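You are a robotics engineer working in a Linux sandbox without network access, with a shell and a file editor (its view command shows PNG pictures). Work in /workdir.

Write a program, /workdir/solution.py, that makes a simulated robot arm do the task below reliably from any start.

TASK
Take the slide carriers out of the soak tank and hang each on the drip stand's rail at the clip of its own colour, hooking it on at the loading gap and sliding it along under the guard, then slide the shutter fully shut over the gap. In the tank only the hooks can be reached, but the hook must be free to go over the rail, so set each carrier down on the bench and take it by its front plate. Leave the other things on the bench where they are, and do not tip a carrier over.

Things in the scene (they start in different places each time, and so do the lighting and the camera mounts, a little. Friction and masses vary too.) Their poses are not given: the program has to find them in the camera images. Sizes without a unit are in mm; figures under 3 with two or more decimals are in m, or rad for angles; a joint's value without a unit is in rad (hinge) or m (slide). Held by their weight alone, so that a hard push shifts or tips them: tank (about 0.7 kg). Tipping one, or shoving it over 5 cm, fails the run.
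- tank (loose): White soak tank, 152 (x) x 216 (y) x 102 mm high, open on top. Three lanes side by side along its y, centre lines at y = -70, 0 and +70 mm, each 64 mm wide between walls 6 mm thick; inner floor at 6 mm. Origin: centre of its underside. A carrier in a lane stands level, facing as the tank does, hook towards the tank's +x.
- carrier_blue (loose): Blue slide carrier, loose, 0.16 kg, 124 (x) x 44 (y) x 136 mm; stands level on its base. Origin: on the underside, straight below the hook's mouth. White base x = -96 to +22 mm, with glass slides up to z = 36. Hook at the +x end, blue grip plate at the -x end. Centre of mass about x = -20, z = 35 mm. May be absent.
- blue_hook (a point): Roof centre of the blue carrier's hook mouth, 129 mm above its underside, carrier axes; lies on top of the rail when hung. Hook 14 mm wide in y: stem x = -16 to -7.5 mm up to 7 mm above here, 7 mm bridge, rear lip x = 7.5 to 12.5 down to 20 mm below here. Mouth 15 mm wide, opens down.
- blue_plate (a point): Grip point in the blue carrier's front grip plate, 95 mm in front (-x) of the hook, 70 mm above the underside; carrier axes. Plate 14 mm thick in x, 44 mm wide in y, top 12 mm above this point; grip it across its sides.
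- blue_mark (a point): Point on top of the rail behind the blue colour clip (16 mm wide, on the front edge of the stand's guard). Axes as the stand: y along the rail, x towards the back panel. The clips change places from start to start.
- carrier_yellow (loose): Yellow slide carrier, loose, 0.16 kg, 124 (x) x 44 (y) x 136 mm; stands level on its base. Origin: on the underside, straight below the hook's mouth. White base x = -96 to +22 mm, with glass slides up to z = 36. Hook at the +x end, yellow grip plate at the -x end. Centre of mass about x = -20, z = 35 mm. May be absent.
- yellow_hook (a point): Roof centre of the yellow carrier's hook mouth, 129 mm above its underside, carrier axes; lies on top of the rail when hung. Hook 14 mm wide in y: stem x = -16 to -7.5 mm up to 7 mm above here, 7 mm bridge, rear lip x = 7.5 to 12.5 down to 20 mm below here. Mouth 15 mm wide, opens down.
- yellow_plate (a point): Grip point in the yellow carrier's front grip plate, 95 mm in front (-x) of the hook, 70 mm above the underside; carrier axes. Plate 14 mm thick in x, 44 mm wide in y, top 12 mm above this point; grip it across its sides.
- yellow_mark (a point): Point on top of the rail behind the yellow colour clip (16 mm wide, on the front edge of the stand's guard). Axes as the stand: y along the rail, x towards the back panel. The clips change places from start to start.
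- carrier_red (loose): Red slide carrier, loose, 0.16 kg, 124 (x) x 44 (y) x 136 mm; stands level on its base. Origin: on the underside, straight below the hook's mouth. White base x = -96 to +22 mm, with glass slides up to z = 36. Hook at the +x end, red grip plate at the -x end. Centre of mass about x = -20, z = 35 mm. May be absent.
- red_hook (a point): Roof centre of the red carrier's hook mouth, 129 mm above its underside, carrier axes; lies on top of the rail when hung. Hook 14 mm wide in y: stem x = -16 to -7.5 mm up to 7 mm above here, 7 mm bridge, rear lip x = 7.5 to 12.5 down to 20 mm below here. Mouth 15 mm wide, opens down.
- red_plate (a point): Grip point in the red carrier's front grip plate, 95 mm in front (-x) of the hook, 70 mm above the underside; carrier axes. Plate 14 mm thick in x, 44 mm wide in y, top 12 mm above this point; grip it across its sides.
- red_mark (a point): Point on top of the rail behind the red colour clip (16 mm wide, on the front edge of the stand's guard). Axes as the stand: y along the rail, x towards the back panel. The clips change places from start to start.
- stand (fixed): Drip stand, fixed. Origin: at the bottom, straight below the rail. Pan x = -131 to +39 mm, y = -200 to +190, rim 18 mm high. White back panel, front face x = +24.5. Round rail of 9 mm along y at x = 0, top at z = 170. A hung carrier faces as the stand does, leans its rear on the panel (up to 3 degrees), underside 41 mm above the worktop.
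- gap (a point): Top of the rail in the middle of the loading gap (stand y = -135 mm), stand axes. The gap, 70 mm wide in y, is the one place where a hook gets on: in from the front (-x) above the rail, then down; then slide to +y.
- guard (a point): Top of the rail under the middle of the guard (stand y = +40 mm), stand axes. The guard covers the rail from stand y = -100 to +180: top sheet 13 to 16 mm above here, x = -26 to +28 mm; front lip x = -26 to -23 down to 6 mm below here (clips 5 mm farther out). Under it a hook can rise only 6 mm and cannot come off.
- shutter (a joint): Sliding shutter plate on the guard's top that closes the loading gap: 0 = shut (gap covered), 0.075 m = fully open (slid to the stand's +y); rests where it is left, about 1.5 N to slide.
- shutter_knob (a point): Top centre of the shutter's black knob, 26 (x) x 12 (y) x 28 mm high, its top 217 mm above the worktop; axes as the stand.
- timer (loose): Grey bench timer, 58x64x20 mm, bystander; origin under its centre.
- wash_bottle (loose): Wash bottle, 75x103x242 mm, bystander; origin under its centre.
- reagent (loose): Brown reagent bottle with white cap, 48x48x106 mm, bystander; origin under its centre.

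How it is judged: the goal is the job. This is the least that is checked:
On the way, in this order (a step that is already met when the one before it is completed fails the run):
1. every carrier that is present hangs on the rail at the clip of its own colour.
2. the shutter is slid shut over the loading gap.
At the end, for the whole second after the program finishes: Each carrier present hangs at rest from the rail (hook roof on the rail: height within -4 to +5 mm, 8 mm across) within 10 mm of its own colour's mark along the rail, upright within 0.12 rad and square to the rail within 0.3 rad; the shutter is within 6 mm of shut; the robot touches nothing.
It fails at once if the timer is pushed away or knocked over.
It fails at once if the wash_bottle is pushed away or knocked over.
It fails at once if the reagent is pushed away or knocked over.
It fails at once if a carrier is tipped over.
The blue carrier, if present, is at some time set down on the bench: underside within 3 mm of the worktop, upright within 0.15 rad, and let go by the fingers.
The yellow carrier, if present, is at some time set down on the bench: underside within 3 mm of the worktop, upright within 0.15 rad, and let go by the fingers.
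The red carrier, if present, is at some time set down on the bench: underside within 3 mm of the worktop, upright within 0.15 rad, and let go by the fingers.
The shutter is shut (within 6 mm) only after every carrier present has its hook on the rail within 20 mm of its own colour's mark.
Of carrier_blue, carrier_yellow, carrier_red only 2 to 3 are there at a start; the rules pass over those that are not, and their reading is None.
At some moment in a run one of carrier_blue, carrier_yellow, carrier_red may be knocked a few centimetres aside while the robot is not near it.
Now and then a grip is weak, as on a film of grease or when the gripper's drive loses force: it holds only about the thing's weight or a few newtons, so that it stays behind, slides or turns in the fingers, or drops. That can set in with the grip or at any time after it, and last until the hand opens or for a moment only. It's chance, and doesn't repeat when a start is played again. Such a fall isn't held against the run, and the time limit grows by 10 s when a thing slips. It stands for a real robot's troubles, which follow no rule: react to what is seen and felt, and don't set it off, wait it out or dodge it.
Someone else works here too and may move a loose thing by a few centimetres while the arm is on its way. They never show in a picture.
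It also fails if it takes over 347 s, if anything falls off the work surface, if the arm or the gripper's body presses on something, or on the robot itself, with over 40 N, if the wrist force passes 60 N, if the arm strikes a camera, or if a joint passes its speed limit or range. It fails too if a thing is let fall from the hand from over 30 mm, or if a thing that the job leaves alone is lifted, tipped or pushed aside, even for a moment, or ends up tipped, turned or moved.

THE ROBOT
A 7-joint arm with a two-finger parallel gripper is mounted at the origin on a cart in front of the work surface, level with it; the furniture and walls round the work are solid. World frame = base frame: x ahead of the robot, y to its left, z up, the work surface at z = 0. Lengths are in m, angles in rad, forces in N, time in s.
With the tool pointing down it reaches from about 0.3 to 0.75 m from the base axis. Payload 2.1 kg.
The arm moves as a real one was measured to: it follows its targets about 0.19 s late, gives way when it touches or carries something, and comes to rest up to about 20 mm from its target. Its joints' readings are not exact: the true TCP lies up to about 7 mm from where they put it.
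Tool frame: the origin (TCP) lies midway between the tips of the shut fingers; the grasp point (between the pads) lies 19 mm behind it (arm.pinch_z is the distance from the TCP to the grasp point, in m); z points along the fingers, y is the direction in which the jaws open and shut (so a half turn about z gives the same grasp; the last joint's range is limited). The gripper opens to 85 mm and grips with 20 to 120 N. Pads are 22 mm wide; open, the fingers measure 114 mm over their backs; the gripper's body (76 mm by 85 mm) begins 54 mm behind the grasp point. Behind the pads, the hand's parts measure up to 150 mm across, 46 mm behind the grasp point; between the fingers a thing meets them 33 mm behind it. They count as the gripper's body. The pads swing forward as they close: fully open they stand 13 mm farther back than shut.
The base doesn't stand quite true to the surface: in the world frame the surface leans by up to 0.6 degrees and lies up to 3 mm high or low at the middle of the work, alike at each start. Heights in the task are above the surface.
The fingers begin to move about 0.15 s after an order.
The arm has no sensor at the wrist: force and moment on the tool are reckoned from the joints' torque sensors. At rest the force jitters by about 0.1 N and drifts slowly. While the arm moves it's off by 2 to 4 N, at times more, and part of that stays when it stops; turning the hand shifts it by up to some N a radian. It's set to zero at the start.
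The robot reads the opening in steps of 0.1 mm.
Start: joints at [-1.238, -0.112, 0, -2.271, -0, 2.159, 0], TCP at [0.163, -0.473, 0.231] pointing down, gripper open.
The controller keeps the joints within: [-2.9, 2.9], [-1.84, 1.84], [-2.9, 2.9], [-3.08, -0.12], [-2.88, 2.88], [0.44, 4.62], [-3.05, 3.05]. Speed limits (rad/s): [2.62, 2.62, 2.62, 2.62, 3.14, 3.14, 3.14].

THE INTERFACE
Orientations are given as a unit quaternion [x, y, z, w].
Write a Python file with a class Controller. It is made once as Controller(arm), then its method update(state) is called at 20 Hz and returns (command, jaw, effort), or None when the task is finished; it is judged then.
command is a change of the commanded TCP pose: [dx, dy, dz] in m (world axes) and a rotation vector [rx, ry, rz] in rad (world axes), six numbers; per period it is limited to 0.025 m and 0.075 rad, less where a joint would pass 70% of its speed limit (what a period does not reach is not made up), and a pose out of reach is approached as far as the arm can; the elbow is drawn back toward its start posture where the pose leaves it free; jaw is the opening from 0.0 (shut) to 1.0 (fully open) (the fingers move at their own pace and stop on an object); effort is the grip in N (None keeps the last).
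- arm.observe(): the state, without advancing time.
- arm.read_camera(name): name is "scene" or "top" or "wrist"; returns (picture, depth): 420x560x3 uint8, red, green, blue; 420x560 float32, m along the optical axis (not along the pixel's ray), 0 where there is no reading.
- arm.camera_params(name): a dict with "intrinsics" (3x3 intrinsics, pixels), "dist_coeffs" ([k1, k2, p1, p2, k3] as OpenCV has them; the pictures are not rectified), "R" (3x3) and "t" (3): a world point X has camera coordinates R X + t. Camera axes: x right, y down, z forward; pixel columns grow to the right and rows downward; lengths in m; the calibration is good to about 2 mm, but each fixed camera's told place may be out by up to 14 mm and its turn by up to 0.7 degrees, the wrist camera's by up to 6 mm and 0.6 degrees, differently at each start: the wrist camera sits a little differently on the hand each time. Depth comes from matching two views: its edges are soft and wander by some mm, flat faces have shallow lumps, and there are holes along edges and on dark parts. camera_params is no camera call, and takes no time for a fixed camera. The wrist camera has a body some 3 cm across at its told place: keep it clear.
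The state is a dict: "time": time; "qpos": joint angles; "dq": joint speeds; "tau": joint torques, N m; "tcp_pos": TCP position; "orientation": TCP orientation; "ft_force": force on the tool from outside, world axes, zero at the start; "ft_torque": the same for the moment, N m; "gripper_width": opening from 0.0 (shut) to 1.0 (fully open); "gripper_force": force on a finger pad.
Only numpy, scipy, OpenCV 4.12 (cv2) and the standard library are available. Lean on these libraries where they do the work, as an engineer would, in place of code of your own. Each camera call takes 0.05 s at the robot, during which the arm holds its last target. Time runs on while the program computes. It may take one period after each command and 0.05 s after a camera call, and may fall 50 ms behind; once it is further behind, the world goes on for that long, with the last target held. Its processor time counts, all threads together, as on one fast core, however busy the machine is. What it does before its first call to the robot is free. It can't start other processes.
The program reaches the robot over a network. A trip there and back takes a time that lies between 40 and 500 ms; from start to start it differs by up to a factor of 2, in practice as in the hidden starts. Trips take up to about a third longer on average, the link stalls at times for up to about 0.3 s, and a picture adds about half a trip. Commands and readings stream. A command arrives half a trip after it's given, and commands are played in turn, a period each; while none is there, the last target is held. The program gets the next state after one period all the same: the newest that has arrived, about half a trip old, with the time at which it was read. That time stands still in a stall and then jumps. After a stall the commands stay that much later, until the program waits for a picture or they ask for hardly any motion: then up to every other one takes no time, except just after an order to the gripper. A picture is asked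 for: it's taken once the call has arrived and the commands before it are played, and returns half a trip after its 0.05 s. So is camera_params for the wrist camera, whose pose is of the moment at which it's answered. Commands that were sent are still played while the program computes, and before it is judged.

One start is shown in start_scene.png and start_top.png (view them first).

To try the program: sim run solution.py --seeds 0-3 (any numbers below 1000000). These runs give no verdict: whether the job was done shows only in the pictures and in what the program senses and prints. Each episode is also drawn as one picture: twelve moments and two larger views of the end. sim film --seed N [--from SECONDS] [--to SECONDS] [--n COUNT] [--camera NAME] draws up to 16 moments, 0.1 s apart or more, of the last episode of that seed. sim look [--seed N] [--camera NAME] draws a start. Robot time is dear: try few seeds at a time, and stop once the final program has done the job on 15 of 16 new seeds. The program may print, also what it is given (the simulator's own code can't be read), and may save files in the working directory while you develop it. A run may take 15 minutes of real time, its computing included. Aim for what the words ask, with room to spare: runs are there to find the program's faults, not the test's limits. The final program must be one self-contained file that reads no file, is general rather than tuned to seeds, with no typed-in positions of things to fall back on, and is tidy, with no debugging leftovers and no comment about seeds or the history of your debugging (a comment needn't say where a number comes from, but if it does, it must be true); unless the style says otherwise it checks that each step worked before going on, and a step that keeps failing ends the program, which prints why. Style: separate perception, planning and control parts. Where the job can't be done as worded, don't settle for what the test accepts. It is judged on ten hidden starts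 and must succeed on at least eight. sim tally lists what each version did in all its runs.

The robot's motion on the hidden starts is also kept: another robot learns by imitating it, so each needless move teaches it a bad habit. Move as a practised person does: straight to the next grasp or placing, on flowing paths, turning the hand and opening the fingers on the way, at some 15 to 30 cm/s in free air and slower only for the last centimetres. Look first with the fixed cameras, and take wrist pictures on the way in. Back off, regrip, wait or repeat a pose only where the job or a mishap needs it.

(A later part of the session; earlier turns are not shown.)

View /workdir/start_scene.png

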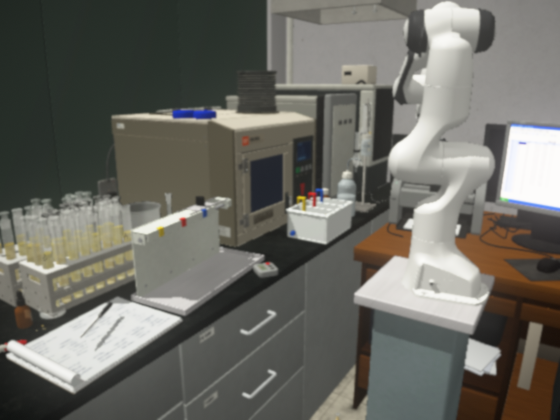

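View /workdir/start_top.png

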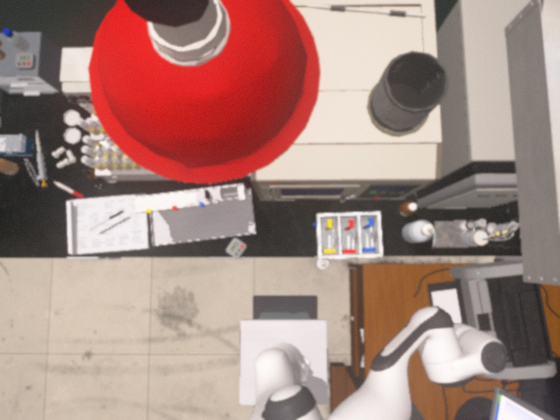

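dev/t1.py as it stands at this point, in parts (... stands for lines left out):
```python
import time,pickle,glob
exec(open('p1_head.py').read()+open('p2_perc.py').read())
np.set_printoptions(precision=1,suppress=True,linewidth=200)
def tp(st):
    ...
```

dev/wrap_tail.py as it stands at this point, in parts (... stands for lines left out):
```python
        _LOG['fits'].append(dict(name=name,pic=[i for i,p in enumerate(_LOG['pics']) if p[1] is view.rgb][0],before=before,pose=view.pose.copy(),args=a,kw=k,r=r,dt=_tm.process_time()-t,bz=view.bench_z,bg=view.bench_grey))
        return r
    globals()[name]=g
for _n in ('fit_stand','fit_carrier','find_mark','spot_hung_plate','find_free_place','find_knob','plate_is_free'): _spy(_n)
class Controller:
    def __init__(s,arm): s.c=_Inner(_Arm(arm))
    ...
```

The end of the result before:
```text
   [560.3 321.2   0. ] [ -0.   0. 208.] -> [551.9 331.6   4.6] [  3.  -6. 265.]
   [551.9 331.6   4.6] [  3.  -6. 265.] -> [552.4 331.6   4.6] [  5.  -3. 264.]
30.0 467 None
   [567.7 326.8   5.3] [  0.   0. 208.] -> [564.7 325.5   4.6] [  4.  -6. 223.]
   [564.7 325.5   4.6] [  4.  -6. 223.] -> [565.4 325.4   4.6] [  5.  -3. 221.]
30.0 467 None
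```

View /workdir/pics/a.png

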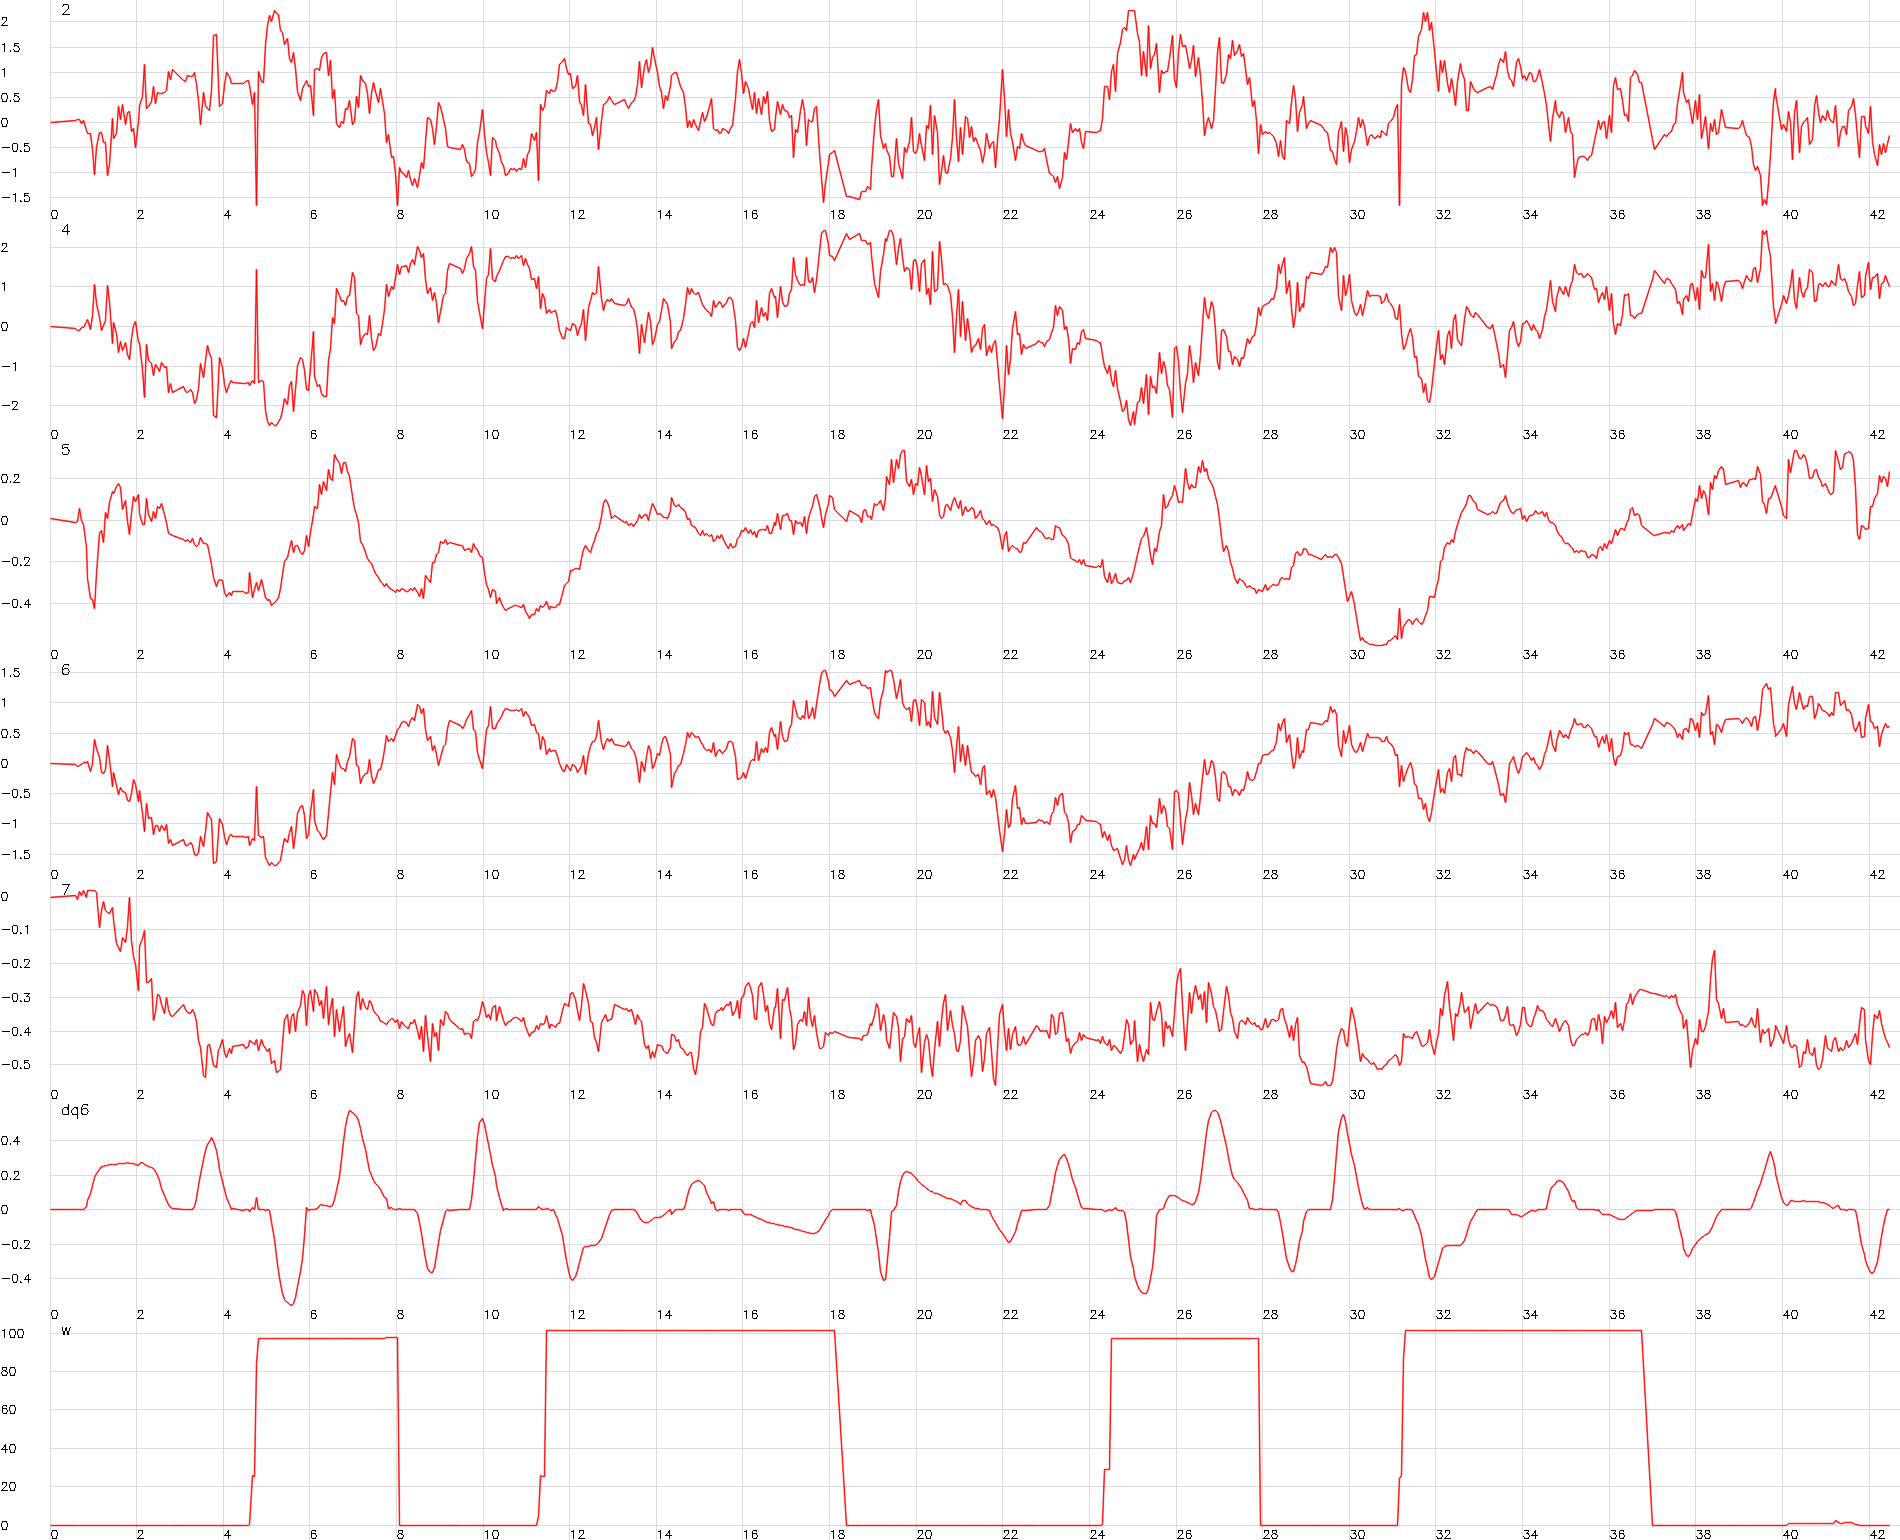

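```bash
cd /workdir/dev; cat > t5.py <<'E'
from an import *
from util import jac,fk
np.set_printoptions(precision=3)
L=load(sys.argv[1]);S=L['states'];t=np.array([s[0]['time'] for s in S]);g=np.array([s[0]['gripper_force'] for s in S])
F=np.array([s[0]['ft_force'] for s in S]);T=np.array([s[0]['ft_torque'] for s in S]);tau=np.array([s[0]['tau'] for s in S]);dq=np.array([s[0]['dq'] for s in S])
Rs=np.array([Rotation.from_quat(s[0]['orientation']).as_matrix() for s in S]);Fl=np.einsum('tij,ti->tj',Rs,F);Tl=np.einsum('tij,ti->tj',Rs,T)
m=(g==0)&(t>3)&(t<39);out=[]
A=np.c_[Fl,Tl[:,[0,2]],np.ones(len(t))];c=np.linalg.lstsq(A[m],Tl[m,1],rcond=None)[0];print(c);out.append(('Ty res',t,(Tl[:,1]-A@c).clip(-.3,.3)))
Fr=np.array([fk(s[0]['qpos'])[5] for s in S]);ddq=np.gradient(dq,axis=0)/.05
A=np.c_[Fr[:,2,:2],ddq[:,[1,3,5]],np.tanh(dq[:,5]/.02),np.ones(len(t))];c=np.linalg.lstsq(A[m],tau[m,5],rcond=None)[0];print(c);out.append(('tau6 res',t,(tau[:,5]-A@c).clip(-.6,.6)))
plot(out+[('w',t,g)],'../pics/a.png',w=1900,h=300)
E
python3 t5.py 075556
```

View /workdir/pics/a.png

```text
[ 0.028  0.092 -0.074  0.869 -0.829 -0.369]
[  1.263 -18.337  -0.409   0.485   0.313   0.936  20.264]
```

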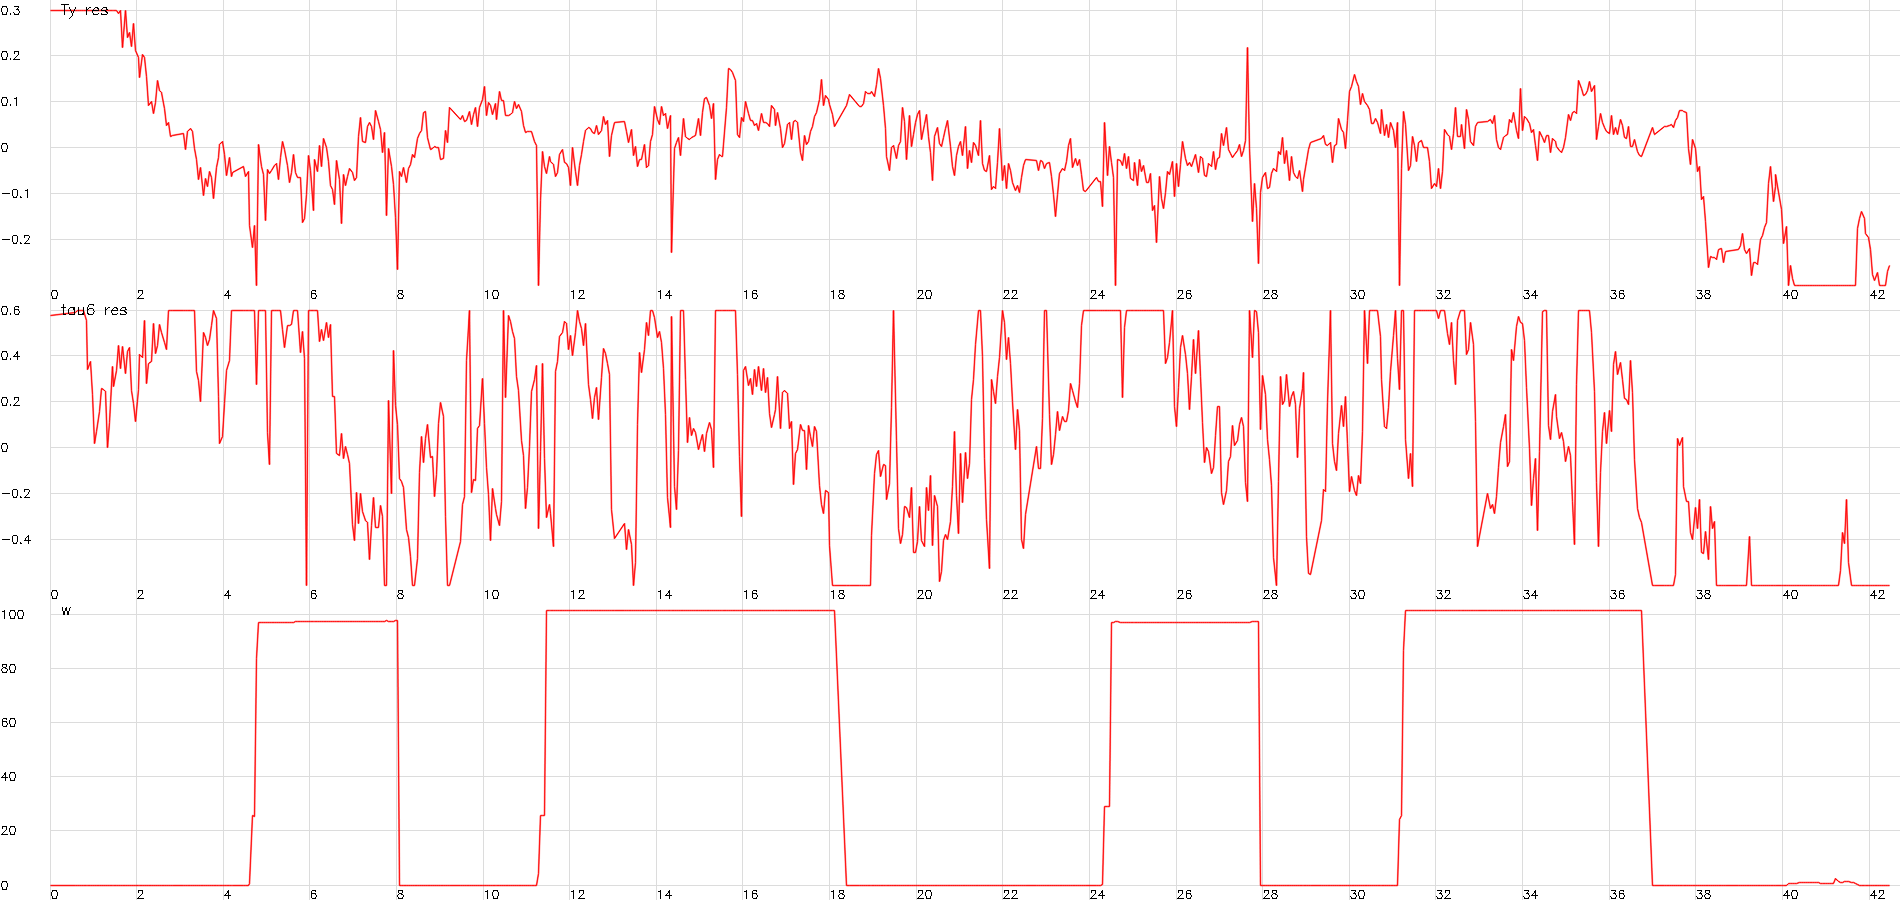

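```bash
cd /workdir/dev; python3 - <<'E'
s=open('p1_head.py').read()
s=s.replace("KNOB = Boxes((-13, 13, -6, 6, 189, 217))\nKNOB_SHUT_Y, SHUTTER_TRAVEL = -130 * MM, 75 * MM\n","KNOB_TOP, KNOB_WIDTH, SHUTTER_TRAVEL = 217 * MM, 12 * MM, 75 * MM     # shut, the knob is over the gap\n")
s=s.replace("PLATE_TOP = 82 * MM\n","PLATE_TOP = 82 * MM\nHEEL = np.array([22, 0, 0]) * MM        # the base's edge at the hook end\n")
s=s.replace("JAW_SPAN = 85 * MM\n","JAW_SPAN, FINGER_THICKNESS = 85 * MM, 13 * MM\n")
s=s.replace('''def rotvec_between(A, B):
    """World-axis rotation vector that turns pose A's axes into B's."""
    return Rotation.from_matrix(B[:3, :3] @ A[:3, :3].T).as_rotvec()


''','''def pitched(T, point, angle):
    """T turned nose down about its own y axis through one of its points."""
    return T @ pose(point) @ pose(rotvec=(0, angle, 0)) @ pose(-point)


''')
s=s.replace('''def tilt_of(T):''','''def pitch_of(T):
    return np.arctan2(-T[2, 0], T[2, 2])


def tilt_of(T):''')
open('p1_head.py','w').write(s)

s=open('p2_perc.py').read()
s=s.replace("support < 80","support < 40")
a=s.index('def carrier_guesses');b=s.index('def spot_carrier')
s=s[:a]+'''def carrier_guesses(points):
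    """Poses that put the plate and the stem on pairs of the points' largest clusters."""
    cells = ((points - points.min(0)) / 0.012).astype(int)
    grid = np.zeros(cells.max(0) + 1, bool)
    grid[tuple(cells.T)] = True
    labels = ndimage.label(grid, np.ones((3, 3, 3)))[0][tuple(cells.T)]
    sizes = np.bincount(labels)
    clusters = [points[labels == k] for k in np.argsort(-sizes)[:4] if sizes[k] >= 8]
    for plate, stem in permutations(clusters, 2):
        axis = np.linalg.eigh(np.cov(stem.T))[1][:, 2]
        for z in (np.array([0.0, 0, 1]), axis, -axis):
            y = unit(np.cross(z, stem.mean(0) - plate.mean(0)))
            T = np.eye(4)
            T[:3, :3] = np.c_[np.cross(y, z), y, z]
            on_plate, on_stem = plate @ T[:3, :3], stem @ T[:3, :3]
            yield T @ pose((np.median(on_stem[:, 0]) + 0.014, np.median(on_plate[:, 1]),
                            np.percentile(on_plate[:, 2], 97) - PLATE_TOP))


def carrier_evidence(view, colour, stand, centre, radius):
    """Points on, and rays round, the patches of a colour that lie near `centre`, clips left out."""
    mask = view.colour_mask(colour)
    x, y, z = np.moveaxis(cv2.transform(view.points, inverse(stand)[:3]), -1, 0)
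    guard = (view.valid & (np.abs(x) < 0.038) & (y > GUARD_START) & (y < GUARD_END + 0.01)
             & (z > RAIL_TOP - 0.008))
    border = mask & (cv2.erode(mask.astype(np.uint8), window(3)) == 0)
    mask &= cv2.dilate(guard.astype(np.uint8), window(7)) == 0
    count, labels = cv2.connectedComponents(mask.astype(np.uint8))
    inner = (cv2.erode(mask.astype(np.uint8), window(5)) > 0) & view.valid
    points, patch = view.points[inner], labels[inner]
    near = (np.linalg.norm(points - centre, axis=1) < radius) & (points[:, 2] > -0.02)
    wanted = np.bincount(patch[near], minlength=count) > 0.6 * np.bincount(patch, minlength=count)
    return (thinned(points[near & wanted[patch]], 600).astype(float),
            thinned(view.rays(border & wanted[labels]), 220))


def best_carrier_fit(view, points, rays, guesses):
    """The best of the guesses, refined, and the points that it explains, in its own axes."""
    def agreement(T, scale):
        return np.exp(-(CARRIER.distance(to_local(T, points)) / scale) ** 2).mean()

    def errors(T):
        return np.r_[CARRIER.distance(to_local(T, points[::3])),
                     CARRIER.miss(to_local(T, view.eye), rays @ T[:3, :3])]

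    likely = sorted(guesses, key=lambda T: -agreement(T, 5 * MM))[:2]
    T = max((fit_pose(T, errors, 3 * MM) for T in likely), key=lambda T: agreement(T, 2 * MM))
    T = fit_pose(T, errors, 0.8 * MM)
    local = to_local(T, points)
    return T, local[np.abs(CARRIER.distance(local)) < 3 * MM]


def fit_carrier(view, colour, stand, guess, radius=0.15):
    """A carrier's pose from its coloured parts in a wrist view, or None."""
    points, rays = carrier_evidence(view, colour, stand, to_world(guess, CARRIER_MIDDLE), radius)
    if len(points) < 100:
        return None
    T, explained = best_carrier_fit(view, points, rays, [guess, *carrier_guesses(points)])
    on_plate = explained[:, 0] < CARRIER_MIDDLE[0]
    seen = len(explained) > 0.45 * len(points) and min(on_plate.sum(), (~on_plate).sum()) >= 5
    return T if seen else None


def fit_held_carrier(view, colour, stand, guess):
    """The pose of a carrier held by its plate, which may have slid or swung down, or None."""
    points, rays = carrier_evidence(view, colour, stand, to_world(guess, PLATE), 0.13)
    if len(points) < 100:
        return None
    guesses = [shifted(pitched(guess, PLATE, angle), (0, 0, -drop))
               for angle in np.arange(0, 1.4, 0.1) for drop in (0, 0.008, 0.016, 0.024)]
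    T, explained = best_carrier_fit(view, points, rays, guesses)
    return T if len(explained) > 0.45 * len(points) else None


'''+s[b:]
s=s.replace("RAIL_TOP - HOOK[2] + PLATE_TOP - 8 * MM - eye[2]","HUNG_Z + 0.6 * PLATE_TOP - eye[2]")
a=s.index('def plate_is_free');b=s.index('def find_free_place')
s=s[:a]+'''
def plate_is_free(view, carrier):
    """Whether the fingers have room on both sides of a carrier's plate, in a wrist view."""
    clear_of_hand = cv2.erode((~view.valid | (view.depth > HAND_DEPTH)).astype(np.uint8), window(13))
    x, y, z = to_local(carrier, view.points[view.valid & (clear_of_hand > 0)][::5]).T
    return ((np.abs(x - PLATE[0]) < 0.03) & (np.abs(np.abs(y) - 0.045) < 0.017)
            & (z > 0.045) & (z < TANK_HEIGHT)).sum() < 30


'''+s[b:]
s=s.replace("(view.depth < 0.2)","(view.depth < HAND_DEPTH)")
s=s.replace("def thinned(","HAND_DEPTH = 0.19       # the fingers are nearer than this to the wrist camera\n\n\ndef thinned(",1)
s=s[:s.index('def find_knob')]+'''def find_knob(view, stand):
    """Where the shutter's black knob is along the stand in a wrist view, or None."""
    x, y, z = to_local(stand, view.points[view.valid]).T
    grey = view.grey[view.valid]
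    track = (np.abs(x) < 0.02) & (np.abs(y - GAP_Y - SHUTTER_TRAVEL / 2) < SHUTTER_TRAVEL / 2 + 0.02)
    sheet = track & (np.abs(z - GUARD_TOP) < 0.006)
    if not sheet.any():
        return None
    y = y[track & (np.abs(z - KNOB_TOP + 0.009) < 0.012) & (grey < 0.4 * np.median(grey[sheet]))]
    if len(y) < 40:
        return None
    return np.percentile(y[np.abs(y - np.median(y)) < KNOB_WIDTH + 3 * MM], (3, 97)).mean()

'''
open('p2_perc.py','w').write(s)
s=open('p1_head.py').read()
s=s.replace("from dataclasses import dataclass\n","from dataclasses import dataclass\nfrom itertools import permutations\n")
s=s.replace("GAP_Y, GUARD_START","HUNG_Z = RAIL_TOP - HOOK[2]\nGAP_Y, GUARD_START",1)
open('p1_head.py','w').write(s)
s=open('p3_ctl.py').read()
s=s.replace("                yield from self.move(Leg(self.pose, 0.4), free=NO_WAY, blend=0.1)\n","")
s=s.replace("    def settle(",'''    def give_way(self):
        """Stop pushing: bring the target back to where the hand is."""
        yield from self.move(Leg(self.pose, 0.4), free=NO_WAY, blend=0.1)

    def settle(''')
s=s.replace("0.26, 0.14, 0.06","0.28, 0.14, 0.06")
s=s.replace('''        self.state, self.speed = state, 0.0
''','''        self.state, self.speed = state, 0.0
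        self._forces = deque([state["ft_force"]] * 3, maxlen=3)
''').replace('''/ elapsed, state
''','''/ elapsed, state
            self._forces.append(state["ft_force"])
''').replace('''        return self.state["ft_force"]''','''        return np.median(self._forces, axis=0)''')
open('p3_ctl.py','w').write(s)
E
cat > p4_plan.py <<'E'

# ======================================================================================
# Planning
# ======================================================================================

def tool_pose(xyz, tilt):
    """The hand pointing down and `tilt` forward, jaws along y, camera behind."""
    return pose(xyz, (0, -tilt, 0)) @ pose(rotvec=(np.pi, 0, 0))


# Hand poses in a carrier's axes; the tilt keeps the wrist clear of what stands behind.
HOOK_LOOK, HOOK_GRIP = tool_pose((-0.025, 0, 0.18), 0.25), tool_pose((-0.006, 0, 0.112), 0.25)
PLATE_LOOK, PLATE_GRIP = tool_pose((-0.093, 0, 0.104), 0.12), tool_pose((-0.093, 0, 0.05), 0.12)
RAIL_LOOK = tool_pose((-0.05, -0.005, 0.265), 0.35)     # in the stand's axes; shows the whole rail
HOOK_OPENING, PLATE_OPENING = 42 * MM, 72 * MM
LIGHT_GRIP, FIRM_GRIP = 20.0, 100.0
TRAVEL_HEIGHT = 0.175       # the fingertips clear hooks in the tank and hung carriers' plates
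OVER_RAIL = 0.03            # lift at which the hook's lip passes 10 mm above the rail
BEFORE_RAIL = -0.05         # x of the hook at which a carrier is clear of rail and guard
MAX_MISHAPS = 5             # for each carrier, and for the shutter


class Mishap(Exception):
    """A step did not work and the hand is empty. `lost`: the carrier must be looked for."""

    def __init__(self, what, lost=False):
        super().__init__(what)
        self.lost = lost


class Stuck(Exception):
    """The job can't be carried on."""


class World:
    """What is known of where things are, and the pictures that keep it up to date."""

    def __init__(self, arm, hand):
        self.arm, self.hand = arm, hand
        self.top_camera = Camera(arm.camera_params("top"))
        self.wrist_camera = Camera(arm.camera_params("wrist"))
        self.mount = calibrate_mount(self.wrist_camera, inverse(hand.pose) @ self.wrist_camera.pose,
                                     arm.read_camera("wrist")[0])
        self.survey, self.stand_in_top = self._fixed_view("top", self.top_camera), None
        self.stand_in_top = find_stand(self.survey)
        if self.stand_in_top is None:
            raise Stuck("the stand isn't in the top picture")
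        self.top_shift = np.array([0, 0, -self.survey.bench_z])     # from the top view to the world
        self.stand = shifted(self.stand_in_top, self.top_shift)
        self.bench_z = 0.0
        self.carriers, self.measured = {}, set()
        for colour in COLOURS:
            self.spot(self.survey, colour)
        if not self.carriers:
            raise Stuck("no carrier is in the top picture")
        self.marks = {colour: self._find_mark(colour) for colour in self.carriers}

    def _fixed_view(self, name, camera):
        view = View(camera, *self.arm.read_camera(name), camera.pose, (0.5, 0, 0))
        view.level()
        return view

    def _find_mark(self, colour):
        mark = find_mark(self.survey, self.stand_in_top, colour)
        if mark is None:
            view = self._fixed_view("scene", Camera(self.arm.camera_params("scene")))
            stand = fit_stand(view, self.stand, noise=2.5 * MM)
            mark = None if stand is None else find_mark(view, stand, colour)
        if mark is None:
            raise Stuck(f"the {colour} clip can't be seen")
        return mark

    def top_view(self):
        view = View(self.top_camera, *self.arm.read_camera("top"), self.survey.pose, self.survey.pivot)
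        view.bench_z, view.bench_grey = self.survey.bench_z, self.survey.bench_grey
        return view

    def glance(self):
        """A wrist view taken on the move: good only for what the hand holds."""
        picture = self.arm.read_camera("wrist")
        self.hand.sense(self.arm.observe())
        tool = self.hand.pose
        return View(self.wrist_camera, *picture, tool @ self.mount, tool[:3, 3])

    def wrist_view(self):
        """A wrist view taken at rest; it updates the hand's lean, the bench and the stand."""
        view = self.glance()
        view.level()
        if to_local(self.stand, view.pivot)[1] > GAP_Y - 0.2:
            stand = fit_stand(view, self.stand)
            if stand is not None:
                # The top camera knows the stand's heading better than the joint readings do.
                self.stand = view.turn((0, 0, yaw_of(self.stand_in_top) - yaw_of(stand))) @ stand
        self.hand.lean = view.lean @ self.hand.lean
        self.bench_z = view.bench_z
        return view

    def spot(self, top, colour):
        """Take a carrier's rough place from a top view; returns whether it was seen."""
        middle = spot_carrier(top, self.stand_in_top, colour)
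        if middle is not None:
            x, y, _ = middle + self.top_shift - CARRIER_MIDDLE
            self.carriers[colour] = level_pose((x, y, self.bench_z + TANK_FLOOR))
        return middle is not None

    def measure(self, view, colour, radius=0.15):
        """Fix a carrier's pose from a wrist view; returns whether it was seen."""
        guess = self.carriers[colour]
        carrier = fit_carrier(view, colour, self.stand, guess, radius)
        if carrier is None:
            return False
        if not self.measured:       # the first close look shows how far the top camera is out
            error = to_world(carrier, CARRIER_MIDDLE) - to_world(guess, CARRIER_MIDDLE)
            error = np.clip(error, -0.02, 0.02) * (1, 1, 0)
            self.top_shift += error
            self.stand = shifted(self.stand, error)
            self.carriers = {other: shifted(T, error) for other, T in self.carriers.items()}
        self.measured.add(colour)
        self.carriers[colour] = carrier
        return True

    def free_place(self, top):
        """A pose for a carrier on the bench, toward the gap, or None."""
        yaw = yaw_of(self.stand) / 2
        place = find_free_place(top, yaw, to_world(self.stand_in_top, (0, GAP_Y, 0)))
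        return None if place is None else level_pose((*(place + self.top_shift)[:2], self.bench_z), yaw)

    def hung_at(self, y, x=0.0, z=0.0):
        """The pose of a carrier whose hook is at y on the rail, or x and z from there."""
        return self.stand @ pose((x, y, HUNG_Z + z))

    def hook_on_stand(self, colour):
        return to_local(self.stand, to_world(self.carriers[colour], HOOK))

    def on_rail(self, colour):
        x, y, z = self.hook_on_stand(colour)
        return abs(x) < 0.01 and abs(z - RAIL_TOP) < 0.008 and abs(y) < GUARD_END + 0.01

    def off_mark(self, colour):
        return abs(self.hook_on_stand(colour)[1] - self.marks[colour])

    def hangs_right(self, colour):
        carrier = inverse(self.stand) @ self.carriers[colour]
        return (self.on_rail(colour) and self.off_mark(colour) < 6.5 * MM
                and tilt_of(carrier) < 0.1 and abs(yaw_of(carrier)) < 0.2)

    def room_on_rail(self, colour, y):
        """The gap that a carrier at y leaves to the nearest other one on the rail."""
        return min((abs(self.hook_on_stand(other)[1] - y) - PLATE_WIDTH for other in self.carriers
                    if other != colour and self.on_rail(other)), default=1.0)


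class Job:
    """The task, as a generator of commands."""

    def __init__(self, world, hand):
        self.world, self.hand = world, hand
        self.rested = set()         # seen standing on the bench
        self.by_plate = set()       # to be taken by the plate next, not by the hook
        self.hung = set()           # at their clips, as far as is known
        self.held = None            # the held carrier's pose in the hand

    def run(self):
        mishaps, lost = Counter(), None
        while True:
            colour = lost or self.next_carrier()
            try:
                if colour is None:
                    if (yield from self.shut_shutter()):
                        return
                elif lost:
                    yield from self.search(colour)
                    lost = None
                elif self.world.on_rail(colour):
                    yield from self.move_along_rail(colour)
                elif colour in self.by_plate:
                    yield from self.hang(colour)
                else:
                    yield from self.set_on_bench(colour)
            except Mishap as mishap:
                name = colour or "shutter"
                print(f"{self.hand.state['time']:.1f} s, {name}: {mishap}")
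                lost = colour if mishap.lost else None
                mishaps[name] += 1
                if mishaps[name] > MAX_MISHAPS:
                    raise Stuck(f"{name} keeps failing: {mishap}") from mishap

    def next_carrier(self):
        """The carrier that hangs farthest in, unless one astray on the rail must come first."""
        world = self.world
        left = [colour for colour in world.carriers if colour not in self.hung]
        astray = [colour for colour in left if world.on_rail(colour)]
        waiting = max((c for c in left if c not in astray), key=world.marks.get, default=None)
        if astray and not (waiting in self.by_plate and self.way_is_clear(waiting)):
            return max(astray, key=world.off_mark)
        return waiting

    def way_is_clear(self, colour):
        return self.world.room_on_rail(colour, self.world.marks[colour]) > 0.028

    def check_hung(self, top):
        """Put carriers that a top view shows away from their clips back on the list."""
        world = self.world
        for colour in list(self.hung):
            y = spot_hung_plate(top, world.stand_in_top, colour)
            if y is not None and abs(y - world.marks[colour]) > 0.012:
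                print(f"{self.hand.state['time']:.1f} s, {colour}: has moved along the rail")
                world.carriers[colour] = world.hung_at(y)
                self.hung.remove(colour)

    def size_up(self, view, colour):
        """Decide from a close look whether a carrier is to be taken by its plate or its hook."""
        world = self.world
        carrier = world.carriers[colour]
        if world.on_rail(colour):
            return
        if tilt_of(carrier) > 0.9:
            raise Stuck(f"{colour} has fallen over")
        free = plate_is_free(view, carrier)
        if free and abs(to_world(carrier, CARRIER_BASE)[:, 2].mean() - world.bench_z) < 4 * MM:
            self.rested.add(colour)
        if (free and colour in self.rested and tilt_of(carrier) < 0.45
                and abs(yaw_of(carrier) - yaw_of(world.stand)) < 1.0):
            self.by_plate.add(colour)
        else:
            self.by_plate.discard(colour)

    # ---- motions that the steps share -------------------------------------------------

    def go_and_look(self, goal, opening):
        """Take the empty hand to a goal, over whatever stands between; returns a wrist view."""
        here, legs = self.hand.target, []
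        height = self.world.bench_z + TRAVEL_HEIGHT
        far = np.linalg.norm(goal[:2, 3] - here[:2, 3]) > 0.03
        along = to_local(here, goal[:3, 3])
        backing_off = abs(along[1]) < 0.02 and -0.11 < along[0] < 0 and goal[2, 3] < here[2, 3]
        if far and not backing_off:
            if here[2, 3] < height - 0.005:
                legs.append(Leg(shifted(here, (-0.015, 0, height - 0.01 - here[2, 3]))))
            if goal[2, 3] < height - 0.005:
                legs.append(Leg(shifted(goal, (-0.01, 0, height - goal[2, 3])), opening=opening))
        yield from self.hand.move(*legs, Leg(goal, opening=opening))
        yield from self.hand.settle()
        return self.world.wrist_view()

    def approach(self, colour, look, opening):
        """Go to a look pose over a carrier and find the carrier exactly."""
        carrier = self.world.carriers[colour]
        goal = carrier @ look
        if tilt_of(carrier) > 0.05:
            goal = level_pose(goal[:3, 3], yaw_of(carrier)) @ pose(-look[:3, 3]) @ look
        view = yield from self.go_and_look(goal, opening)
        if not self.world.measure(view, colour):
            raise Mishap("isn't where it was", lost=True)
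        self.size_up(view, colour)
        return self.world.carriers[colour]

    def pushed(self, limit):
        """A test for the force on the hand having changed by `limit` N from now."""
        before = self.hand.force
        return lambda: np.linalg.norm(self.hand.force - before) > limit

    def reach_and_close(self, grip, opening=None):
        """Go down to a grip pose from straight above it, and order the jaws shut."""
        hand = self.hand
        start = hand.target
        above = np.clip(start[2, 3] - grip[2, 3] - 0.012, 0.012, 0.04)
        arrived = yield from hand.move(
            Leg(shifted(grip, (0, 0, above)), 0.18, opening), Leg(shifted(grip, (0, 0, 0.012)), MEDIUM),
            Leg(grip, SLOW), until=self.pushed(11), blend=0.35)
        if arrived:
            yield from hand.settle(within=4 * MM)
        if not arrived or hand.pose[2, 3] > grip[2, 3] + 8 * MM:
            yield from hand.move(Leg(shifted(hand.pose, (0, 0, 0.04))))
            raise Mishap("the fingers ran into something")
        yield from hand.order_jaws(0.0, LIGHT_GRIP)     # lightly, as the pads swing down in closing

    def confirm_grip(self, colour, point, width):
        """Wait for the jaws to meet the carrier at `point`, then grip firmly."""
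        hand = self.hand
        yield from hand.wait_for(lambda: hand.width < width - 4 * MM or (
            hand.width < width + 1.5 * MM and (hand.state["gripper_force"] > 5 or hand.jaws_at_rest)))
        if abs(hand.width - width) > 4 * MM:
            closed_to = hand.width
            yield from self.let_go(width + 28 * MM)
            raise Mishap(f"the jaws closed to {closed_to / MM:.0f} mm")
        yield from hand.order_jaws(0.0, FIRM_GRIP)
        held = inverse(hand.pose) @ self.world.carriers[colour]
        gripped = to_world(held, point) * (1, 0, 1)     # the jaws centre and square what they grip
        self.held = pose(rotvec=np.cross(held[:3, 1], (0, -1, 0))) @ held
        self.held = shifted(self.held, gripped - to_world(self.held, point))
        self.grip_width, self.taken_from = hand.width, self.world.carriers[colour]
        weight = np.array([0, 0, -CARRIER_WEIGHT])
        lever = hand.pose[:3, :3] @ to_world(self.held, CARRIER_CENTRE)
        hand.load = np.r_[weight, np.cross(lever, weight)]

    def let_go(self, opening):
        hand = self.hand
        clear = min(hand.width + 4 * MM, opening - 1 * MM)
        hand.load = np.zeros(6)
        yield from hand.order_jaws(opening)
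        yield from hand.wait_for(lambda: hand.width > clear)

    def check_still_held(self, colour):
        hand = self.hand
        self.world.carriers[colour] = hand.pose @ self.held
        if hand.width < self.grip_width - 6 * MM:
            hand.load = np.zeros(6)
            moved = np.linalg.norm((self.world.carriers[colour] - self.taken_from)[:2, 3])
            stayed_behind = moved < 0.012
            if stayed_behind:
                self.world.carriers[colour] = self.taken_from
            raise Mishap("slipped out of the fingers", lost=not stayed_behind)

    def carry(self, colour, *legs, limit=12, within=None, **options):
        """Move the held carrier through poses of its own; returns False if something stopped it."""
        hand, blocked = self.hand, self.pushed(limit)
        arrived = yield from hand.move(
            *[Leg(leg.goal @ inverse(self.held), leg.speed) for leg in legs],
            until=lambda: hand.width < self.grip_width - 6 * MM or blocked(), **options)
        if arrived and within:
            yield from hand.settle(within, patience=0.4, free=options.get("free", EVERY_WAY))
        self.check_still_held(colour)
        if not arrived:
            yield from hand.give_way()
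        return arrived

    def check_hold(self, colour, view):
        """Update the carrier's pose in the hand from a view; returns whether it has stayed put."""
        self.check_still_held(colour)
        expected = self.world.carriers[colour]
        seen = fit_held_carrier(view, colour, self.world.stand, expected)
        if seen is None:
            return False
        self.world.carriers[colour] = seen
        self.held = inverse(self.hand.pose) @ seen
        change = inverse(expected) @ seen
        return tilt_of(change) < 0.06 and np.linalg.norm(to_world(change, PLATE) - PLATE) < 0.008

    # ---- the steps --------------------------------------------------------------------

    def set_on_bench(self, colour):
        """Lift a carrier by its hook and set it down on a free part of the bench."""
        world = self.world
        carrier = yield from self.approach(colour, HOOK_LOOK, HOOK_OPENING)
        if colour in self.by_plate or world.on_rail(colour):
            return
        yield from self.reach_and_close(carrier @ HOOK_GRIP)
        top = world.top_view()      # while the jaws close
        self.check_hung(top)
        place = world.free_place(top)
        if place is None:
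            place = world.free_place(world.survey)
        if place is None:
            raise Stuck("there is no free place on the bench")
        yield from self.confirm_grip(colour, HOOK, HOOK_WIDTH)

        clear = max(world.bench_z + TANK_HEIGHT + 0.028, carrier[2, 3] + 0.03)
        over_place = shifted(place, (0, 0, clear - place[2, 3]))
        back = (carrier - place)[:3, 3] * (1, 1, 0)
        lowering = [Leg(shifted(place, (0, 0, 0.07))), Leg(shifted(place, (0, 0, 0.022)), 0.18),
                    Leg(shifted(place, (0, 0, -2 * MM)), SLOW)]
        arrived = yield from self.carry(
            colour, Leg(shifted(carrier, (0, 0, 0.015)), MEDIUM),
            Leg(shifted(carrier, (0, 0, clear - carrier[2, 3])), 0.22),
            Leg(shifted(over_place, 0.15 * back)), *lowering, within=3.5 * MM)
        now = world.carriers[colour]
        if not arrived and np.linalg.norm((now - place)[:2, 3]) > 0.02:
            if np.linalg.norm((now - carrier)[:2, 3]) < 0.015:
                yield from self.carry(colour, Leg(carrier, MEDIUM), within=4 * MM)
                yield from self.let_go(HOOK_OPENING)
                raise Mishap("caught on something as it was lifted")
            yield from self.carry(colour, Leg(shifted(now, (0, 0, 0.035)), MEDIUM),
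                                  Leg(shifted(over_place, (0, 0, 0.03))), *lowering, within=3.5 * MM)
        yield from self.let_go(PLATE_OPENING)
        world.carriers[colour] = place
        self.by_plate.add(colour)       # the look before the next grip checks this

    def hang(self, colour):
        """Take a carrier by its plate, hook it on at the gap and slide it to its clip."""
        world = self.world
        carrier = yield from self.approach(colour, PLATE_LOOK, PLATE_OPENING)
        if world.on_rail(colour):
            return
        if colour not in self.by_plate:
            raise Mishap("doesn't stand free on the bench")
        yield from self.reach_and_close(carrier @ PLATE_GRIP)
        top = world.top_view()      # while the jaws close
        self.check_hung(top)
        if not self.way_is_clear(colour):
            yield from self.let_go(PLATE_OPENING)
            raise Mishap("another carrier is in its way on the rail")
        yield from self.confirm_grip(colour, PLATE, PLATE_WIDTH)

        x, y, _ = world.hook_on_stand(colour)
        under_rail = x > BEFORE_RAIL and y > GAP_Y - 0.09
        lift = [Leg(shifted(carrier, (0, 0, 0.035)), MEDIUM)]
        if under_rail:
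            lift = [Leg(world.stand @ pose((min(x, -0.015), y, 0.021)), SLOW),
                    Leg(world.stand @ pose((BEFORE_RAIL, y, 0.024)), MEDIUM),
                    Leg(world.stand @ pose((BEFORE_RAIL, y, 0.04)), MEDIUM)]
        going = ((yield from self.carry(colour, *lift, blend=0.25))
                 and self.check_hold(colour, world.glance())
                 and (yield from self.carry(colour, Leg(world.hung_at(GAP_Y, BEFORE_RAIL, OVER_RAIL), 0.22),
                                            within=0.012))
                 and self.check_hold(colour, world.wrist_view())
                 and (yield from self.hook_on(colour))
                 and (yield from self.slide_to_mark(colour, Leg(world.hung_at(GUARD_START, 0, -2 * MM), 0.09))))
        if not going:
            yield from self.put_back(colour)

    def hook_on(self, colour):
        """In above the rail until the base meets the panel, then down; returns whether it's on."""
        world = self.world
        for reach in (2 * MM, 6 * MM):
            yield from self.carry(
                colour, Leg(world.hung_at(GAP_Y, -0.012, OVER_RAIL), MEDIUM),
                Leg(world.hung_at(GAP_Y, reach, OVER_RAIL - 2 * MM), SLOW),
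                Leg(world.hung_at(GAP_Y, reach - 1 * MM, -2 * MM), SLOW),
                limit=9, within=3.5 * MM, blend=0.3)
            x, _, z = world.hook_on_stand(colour)
            if abs(x) < 6 * MM and z < RAIL_TOP + 4 * MM:
                return True
            if not self.check_hold(colour, world.glance()):
                break
            yield from self.carry(colour, Leg(world.hung_at(GAP_Y, x, OVER_RAIL), SLOW), blend=0.3)
        return False

    def slide_to_mark(self, colour, *lead_in):
        """Slide the held carrier to its clip and, once it's seen to hang there, let go."""
        world, hand = self.world, self.hand
        along = np.outer(world.stand[:3, 1], world.stand[:3, 1])
        for _ in range(3):
            yield from self.carry(colour, *lead_in, Leg(world.hung_at(world.marks[colour], 0, -2 * MM), 0.16),
                                  within=2 * MM, free=along)
            self.check_hold(colour, world.wrist_view())
            if not world.on_rail(colour):
                return False
            if world.off_mark(colour) < 4 * MM:
                break
            lead_in = ()
        y = world.hook_on_stand(colour)[1]
        opening = self.opening_on_rail(colour, y)
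        hand.load = np.zeros(6)
        yield from hand.order_jaws(opening)
        waiting = [other for other in world.carriers if other not in world.measured]
        if waiting:
            top = world.top_view()      # while the jaws open
            for other in waiting:
                world.spot(top, other)
        yield from hand.wait_for(lambda: hand.width > PLATE_WIDTH + 3 * MM)
        if world.off_mark(colour) >= 4 * MM:
            raise Mishap("won't slide to its clip")
        self.hung.add(colour)
        return True

    def opening_on_rail(self, colour, y):
        spare = self.world.room_on_rail(colour, y) - FINGER_THICKNESS
        return np.clip(PLATE_WIDTH + spare, PLATE_WIDTH + 8 * MM, PLATE_OPENING)

    def move_along_rail(self, colour):
        """Bring a carrier that hangs in the wrong place back to its clip."""
        world = self.world
        carrier = yield from self.approach(colour, PLATE_LOOK, PLATE_OPENING)
        if world.hangs_right(colour):
            self.hung.add(colour)
        elif world.on_rail(colour):
            yield from self.reach_and_close(
                carrier @ PLATE_GRIP, self.opening_on_rail(colour, world.hook_on_stand(colour)[1]))
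            yield from self.confirm_grip(colour, PLATE, PLATE_WIDTH)
            if not (yield from self.slide_to_mark(colour)):
                yield from self.let_go(PLATE_OPENING)
                raise Mishap("isn't hanging on the rail", lost=True)
            self.moves_on_rail += 1

    def put_back(self, colour):
        """Set a carrier that has turned in the fingers, or won't go on the rail, back on the bench."""
        world, hand = self.world, self.hand
        carrier = world.carriers[colour]
        place = self.taken_from
        if tilt_of(place) > 0.05 or to_local(world.stand, place[:3, 3])[1] > GAP_Y - 0.09:
            place = world.free_place(world.survey)
        pitch = max(pitch_of(carrier), 0.0)
        # The heel goes down first, far enough forward for the hook to stay clear of what's behind.
        setback = max(0.0, 0.136 * np.sin(pitch) - 0.04)
        touching = pitched(place @ pose((-setback, 0, 0)), HEEL, pitch)
        legs = []
        if np.linalg.norm(to_world(carrier, PLATE)[:2] - to_world(touching, PLATE)[:2]) > 0.04:
            x, _, z = world.hook_on_stand(colour)
            rise = max(0.0, world.bench_z + 0.035 - to_world(carrier, HEEL)[2])
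            away = world.stand[:3, 0] * min(0.0, BEFORE_RAIL - x)
            if abs(x) < 0.015 and z > RAIL_TOP - 0.008:
                rise = max(rise, RAIL_TOP + OVER_RAIL - z)
                legs.append(Leg(shifted(carrier, (0, 0, rise)), SLOW))
            elif x > BEFORE_RAIL:
                legs.append(Leg(shifted(carrier, away + (0, 0, rise / 2)), MEDIUM))
            legs += [Leg(shifted(carrier, away + (0, 0, rise)), MEDIUM),
                     Leg(shifted(touching, (0, 0, 0.035)), MEDIUM)]
        yield from self.carry(colour, *legs, Leg(touching, SLOW))
        yield from hand.order_jaws(0.0, LIGHT_GRIP)
        start, pivot = hand.target, to_world(touching, PLATE)
        arc = [pitched(place @ pose((-setback * min(1.0, angle / 0.15), 0, 0)), HEEL, angle)
               for angle in np.linspace(pitch, 0, 8)]
        yield from hand.move(*[Leg(shifted(start, to_world(T, PLATE) - pivot - (0, 0, 3 * MM)), 0.1)
                               for T in arc], until=self.pushed(15), blend=0.3)
        yield from hand.settle()
        self.check_still_held(colour)
        yield from self.let_go(PLATE_OPENING)
        world.carriers[colour] = place
        raise Mishap("turned in the fingers or didn't go on the rail, and was put back")

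    def search(self, colour):
        """Look for a dropped carrier from higher up, and failing that with the top camera."""
        world = self.world
        self.by_plate.discard(colour)
        for _ in range(2):
            x, y, _ = to_world(world.carriers[colour], CARRIER_MIDDLE)
            look = level_pose((min(x - 0.04, 0.45), y, 0.27), yaw_of(world.stand) / 2) @ tool_pose((0, 0, 0), 0.25)
            world.carriers[colour] = shifted(world.carriers[colour], (0, 0, -world.carriers[colour][2, 3] / 2))
            view = yield from self.go_and_look(look, PLATE_OPENING)
            if world.measure(view, colour, radius=0.22):
                self.size_up(view, colour)
                return
            yield from self.hand.move(Leg(tool_pose((0.32, y / 2, 0.32), 0.0)))
            yield from self.hand.settle()
            if not world.spot(world.top_view(), colour):
                break
        raise Mishap("can't be found", lost=True)

    def shut_shutter(self):
        """Check the rail and push the shutter shut; returns True once both are seen to be right."""
        world, hand = self.world, self.hand
        view = yield from self.go_and_look(world.stand @ RAIL_LOOK, PLATE_OPENING)
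        for colour in world.carriers:
            mark = find_mark(view, world.stand, colour)
            if mark is not None:
                world.marks[colour] = mark
            if not (world.measure(view, colour) and world.hangs_right(colour)):
                print(f"{hand.state['time']:.1f} s, {colour}: isn't at its clip")
                self.hung.remove(colour)
        if len(self.hung) < len(world.carriers):
            self.rail_checks += 1
            if self.rail_checks > MAX_MISHAPS:
                raise Stuck("the carriers won't stay at their clips")
            return False
        knob = find_knob(view, world.stand)
        if knob is not None and knob < GAP_Y + 3.5 * MM:
            return True
        self.pushes += 1
        if self.pushes > 3:
            raise Stuck("the shutter won't shut")

        def finger_at(y, z):
            """The hand with the back of a finger against a knob at y."""
            return world.stand @ tool_pose((0, y + KNOB_WIDTH / 2 + FINGER_THICKNESS + PLATE_OPENING / 2, z), 0.35)

        start = (GAP_Y + SHUTTER_TRAVEL if knob is None else knob) + 0.01
        low, end = KNOB_TOP - 0.02, GAP_Y - 0.009
        if not (yield from hand.move(Leg(finger_at(start + 0.004, KNOB_TOP + 0.008)), Leg(finger_at(start, low), MEDIUM),
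                                     Leg(finger_at(end, low), 0.1), until=self.pushed(12), blend=0.35)):
            yield from hand.give_way()
        yield from hand.settle()
        return False


class Controller:
    def __init__(self, arm):
        self.arm = arm
        self.hand = None
        self.commands = self._commands()

    def _commands(self):
        try:
            yield from Job(World(self.arm, self.hand), self.hand).run()
        except Stuck as reason:
            print(f"Stopped: {reason}")

    def update(self, state):
        if self.hand is None:
            self.hand = Hand(state)
        self.hand.sense(state)
        return next(self.commands, None)
E
python3 - <<'E'
s=open('p4_plan.py').read()
s=s.replace("            self.moves_on_rail += 1\n","")
s=s.replace("        self.held = None            # the held carrier's pose in the hand\n","""        self.held = None            # the held carrier's pose in the hand
        self.taken_from = None      # its pose before it was gripped
        self.grip_width = 0.0
        self.rail_checks = self.pushes = 0
""")
s=s.replace("""self.survey, self.stand_in_top = self._fixed_view("top", self.top_camera), None""","""self.survey = self._fixed_view("top", self.top_camera)""")
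open('p4_plan.py','w').write(s)
s=open('p1_head.py').read()
s=s.replace("import deque","import Counter, deque").replace("TANK_HEIGHT = 102 * MM","TANK_HEIGHT, TANK_FLOOR = 102 * MM, 6 * MM")
open('p1_head.py','w').write(s)
s=open('p3_ctl.py').read()
s=s.replace("""        if self._fresh:
            moved =""","""        if self._fresh:
            self.jaws_at_rest = abs(state["gripper_width"] - self.state["gripper_width"]) < 0.003
            moved =""").replace("        self.load = np.zeros(6)\n","        self.jaws_at_rest = True\n        self.load = np.zeros(6)     # the wrench that a held thing puts on the hand\n")
open('p3_ctl.py','w').write(s)
s=open('wrap_tail.py').read()
s=s.replace("'fit_carrier',","'fit_carrier','fit_held_carrier',");open('wrap_tail.py','w').write(s)
s=open('an.py').read()
s=s.replace("f['name']=='fit_carrier'","f['name'].endswith('carrier')").replace("f['args'][1]","f['args'][2]");open('an.py','w').write(s)
E
sh build.sh; cd ..; sim run dev/logged.py --seeds 2-5
```

```text
seed 2: ran (54.43 s, 0.74 s of it while the program computed)
  peaks (forces smoothed over 0.04 s; joint_speed as a share of its limit): {'wrist_N': 48.56, 'joint_speed': 0.36}
  printed:
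    10.5 s, blue: doesn't stand free on the bench
    18.4 s, blue: isn't where it was
    27.3 s, blue: isn't where it was
    36.0 s, blue: isn't where it was
    44.5 s, blue: isn't where it was
    52.9 s, blue: isn't where it was
    Stopped: blue keeps failing: isn't where it was
    log /workdir/data/r_080207_1660.pkl
seed 3: ran (26.33 s, 0.38 s of it while the program computed)
  peaks (forces smoothed over 0.04 s; joint_speed as a share of its limit): {'wrist_N': 42.76, 'joint_speed': 0.34}
  printed:
    9.4 s, blue: doesn't stand free on the bench
    17.3 s, blue: doesn't stand free on the bench
    Stopped: blue has fallen over
    log /workdir/data/r_080129_1662.pkl
seed 4: ran (44.22 s, 0.4 s of it while the program computed)
  peaks (forces smoothed over 0.04 s; joint_speed as a share of its limit): {'wrist_N': 45.66, 'joint_speed': 0.39}
  printed:
    10.0 s, blue: isn't where it was
    23.4 s, blue: turned in the fingers or didn't go on the rail, and was put back
    29.0 s, blue: turned in the fingers or didn't go on the rail, and was put back
    32.2 s, blue: the fingers ran into something
    33.3 s, blue: doesn't stand free on the bench
    42.8 s, blue: the fingers ran into something
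    Stopped: blue keeps failing: the fingers ran into something
    log /workdir/data/r_080158_1664.pkl
seed 5: ran (84.08 s, 0.59 s of it while the program computed)
  peaks (forces smoothed over 0.04 s; joint_speed as a share of its limit): {'wrist_N': 35.61, 'joint_speed': 0.64}; upsets: ['carrier_red knocked at 58.0 s']
  printed:
    28.5 s, yellow: isn't where it was
    37.9 s, yellow: doesn't stand free on the bench
    45.6 s, yellow: isn't where it was
    54.4 s, yellow: doesn't stand free on the bench
    62.8 s, yellow: isn't where it was
    67.9 s, red: has moved along the rail
    82.7 s, yellow: the fingers ran into something
    Stopped: yellow keeps failing: the fingers ran into something
    log /workdir/data/r_080236_1661.pkl
seed 2 drawn, picture: /workdir/pics/film_16_2.png
seed 3 drawn, picture: /workdir/pics/film_16_3.png
seed 4 drawn, picture: /workdir/pics/film_16_4.png
seed 5 drawn, picture: /workdir/pics/film_16_5.png
4 run
```

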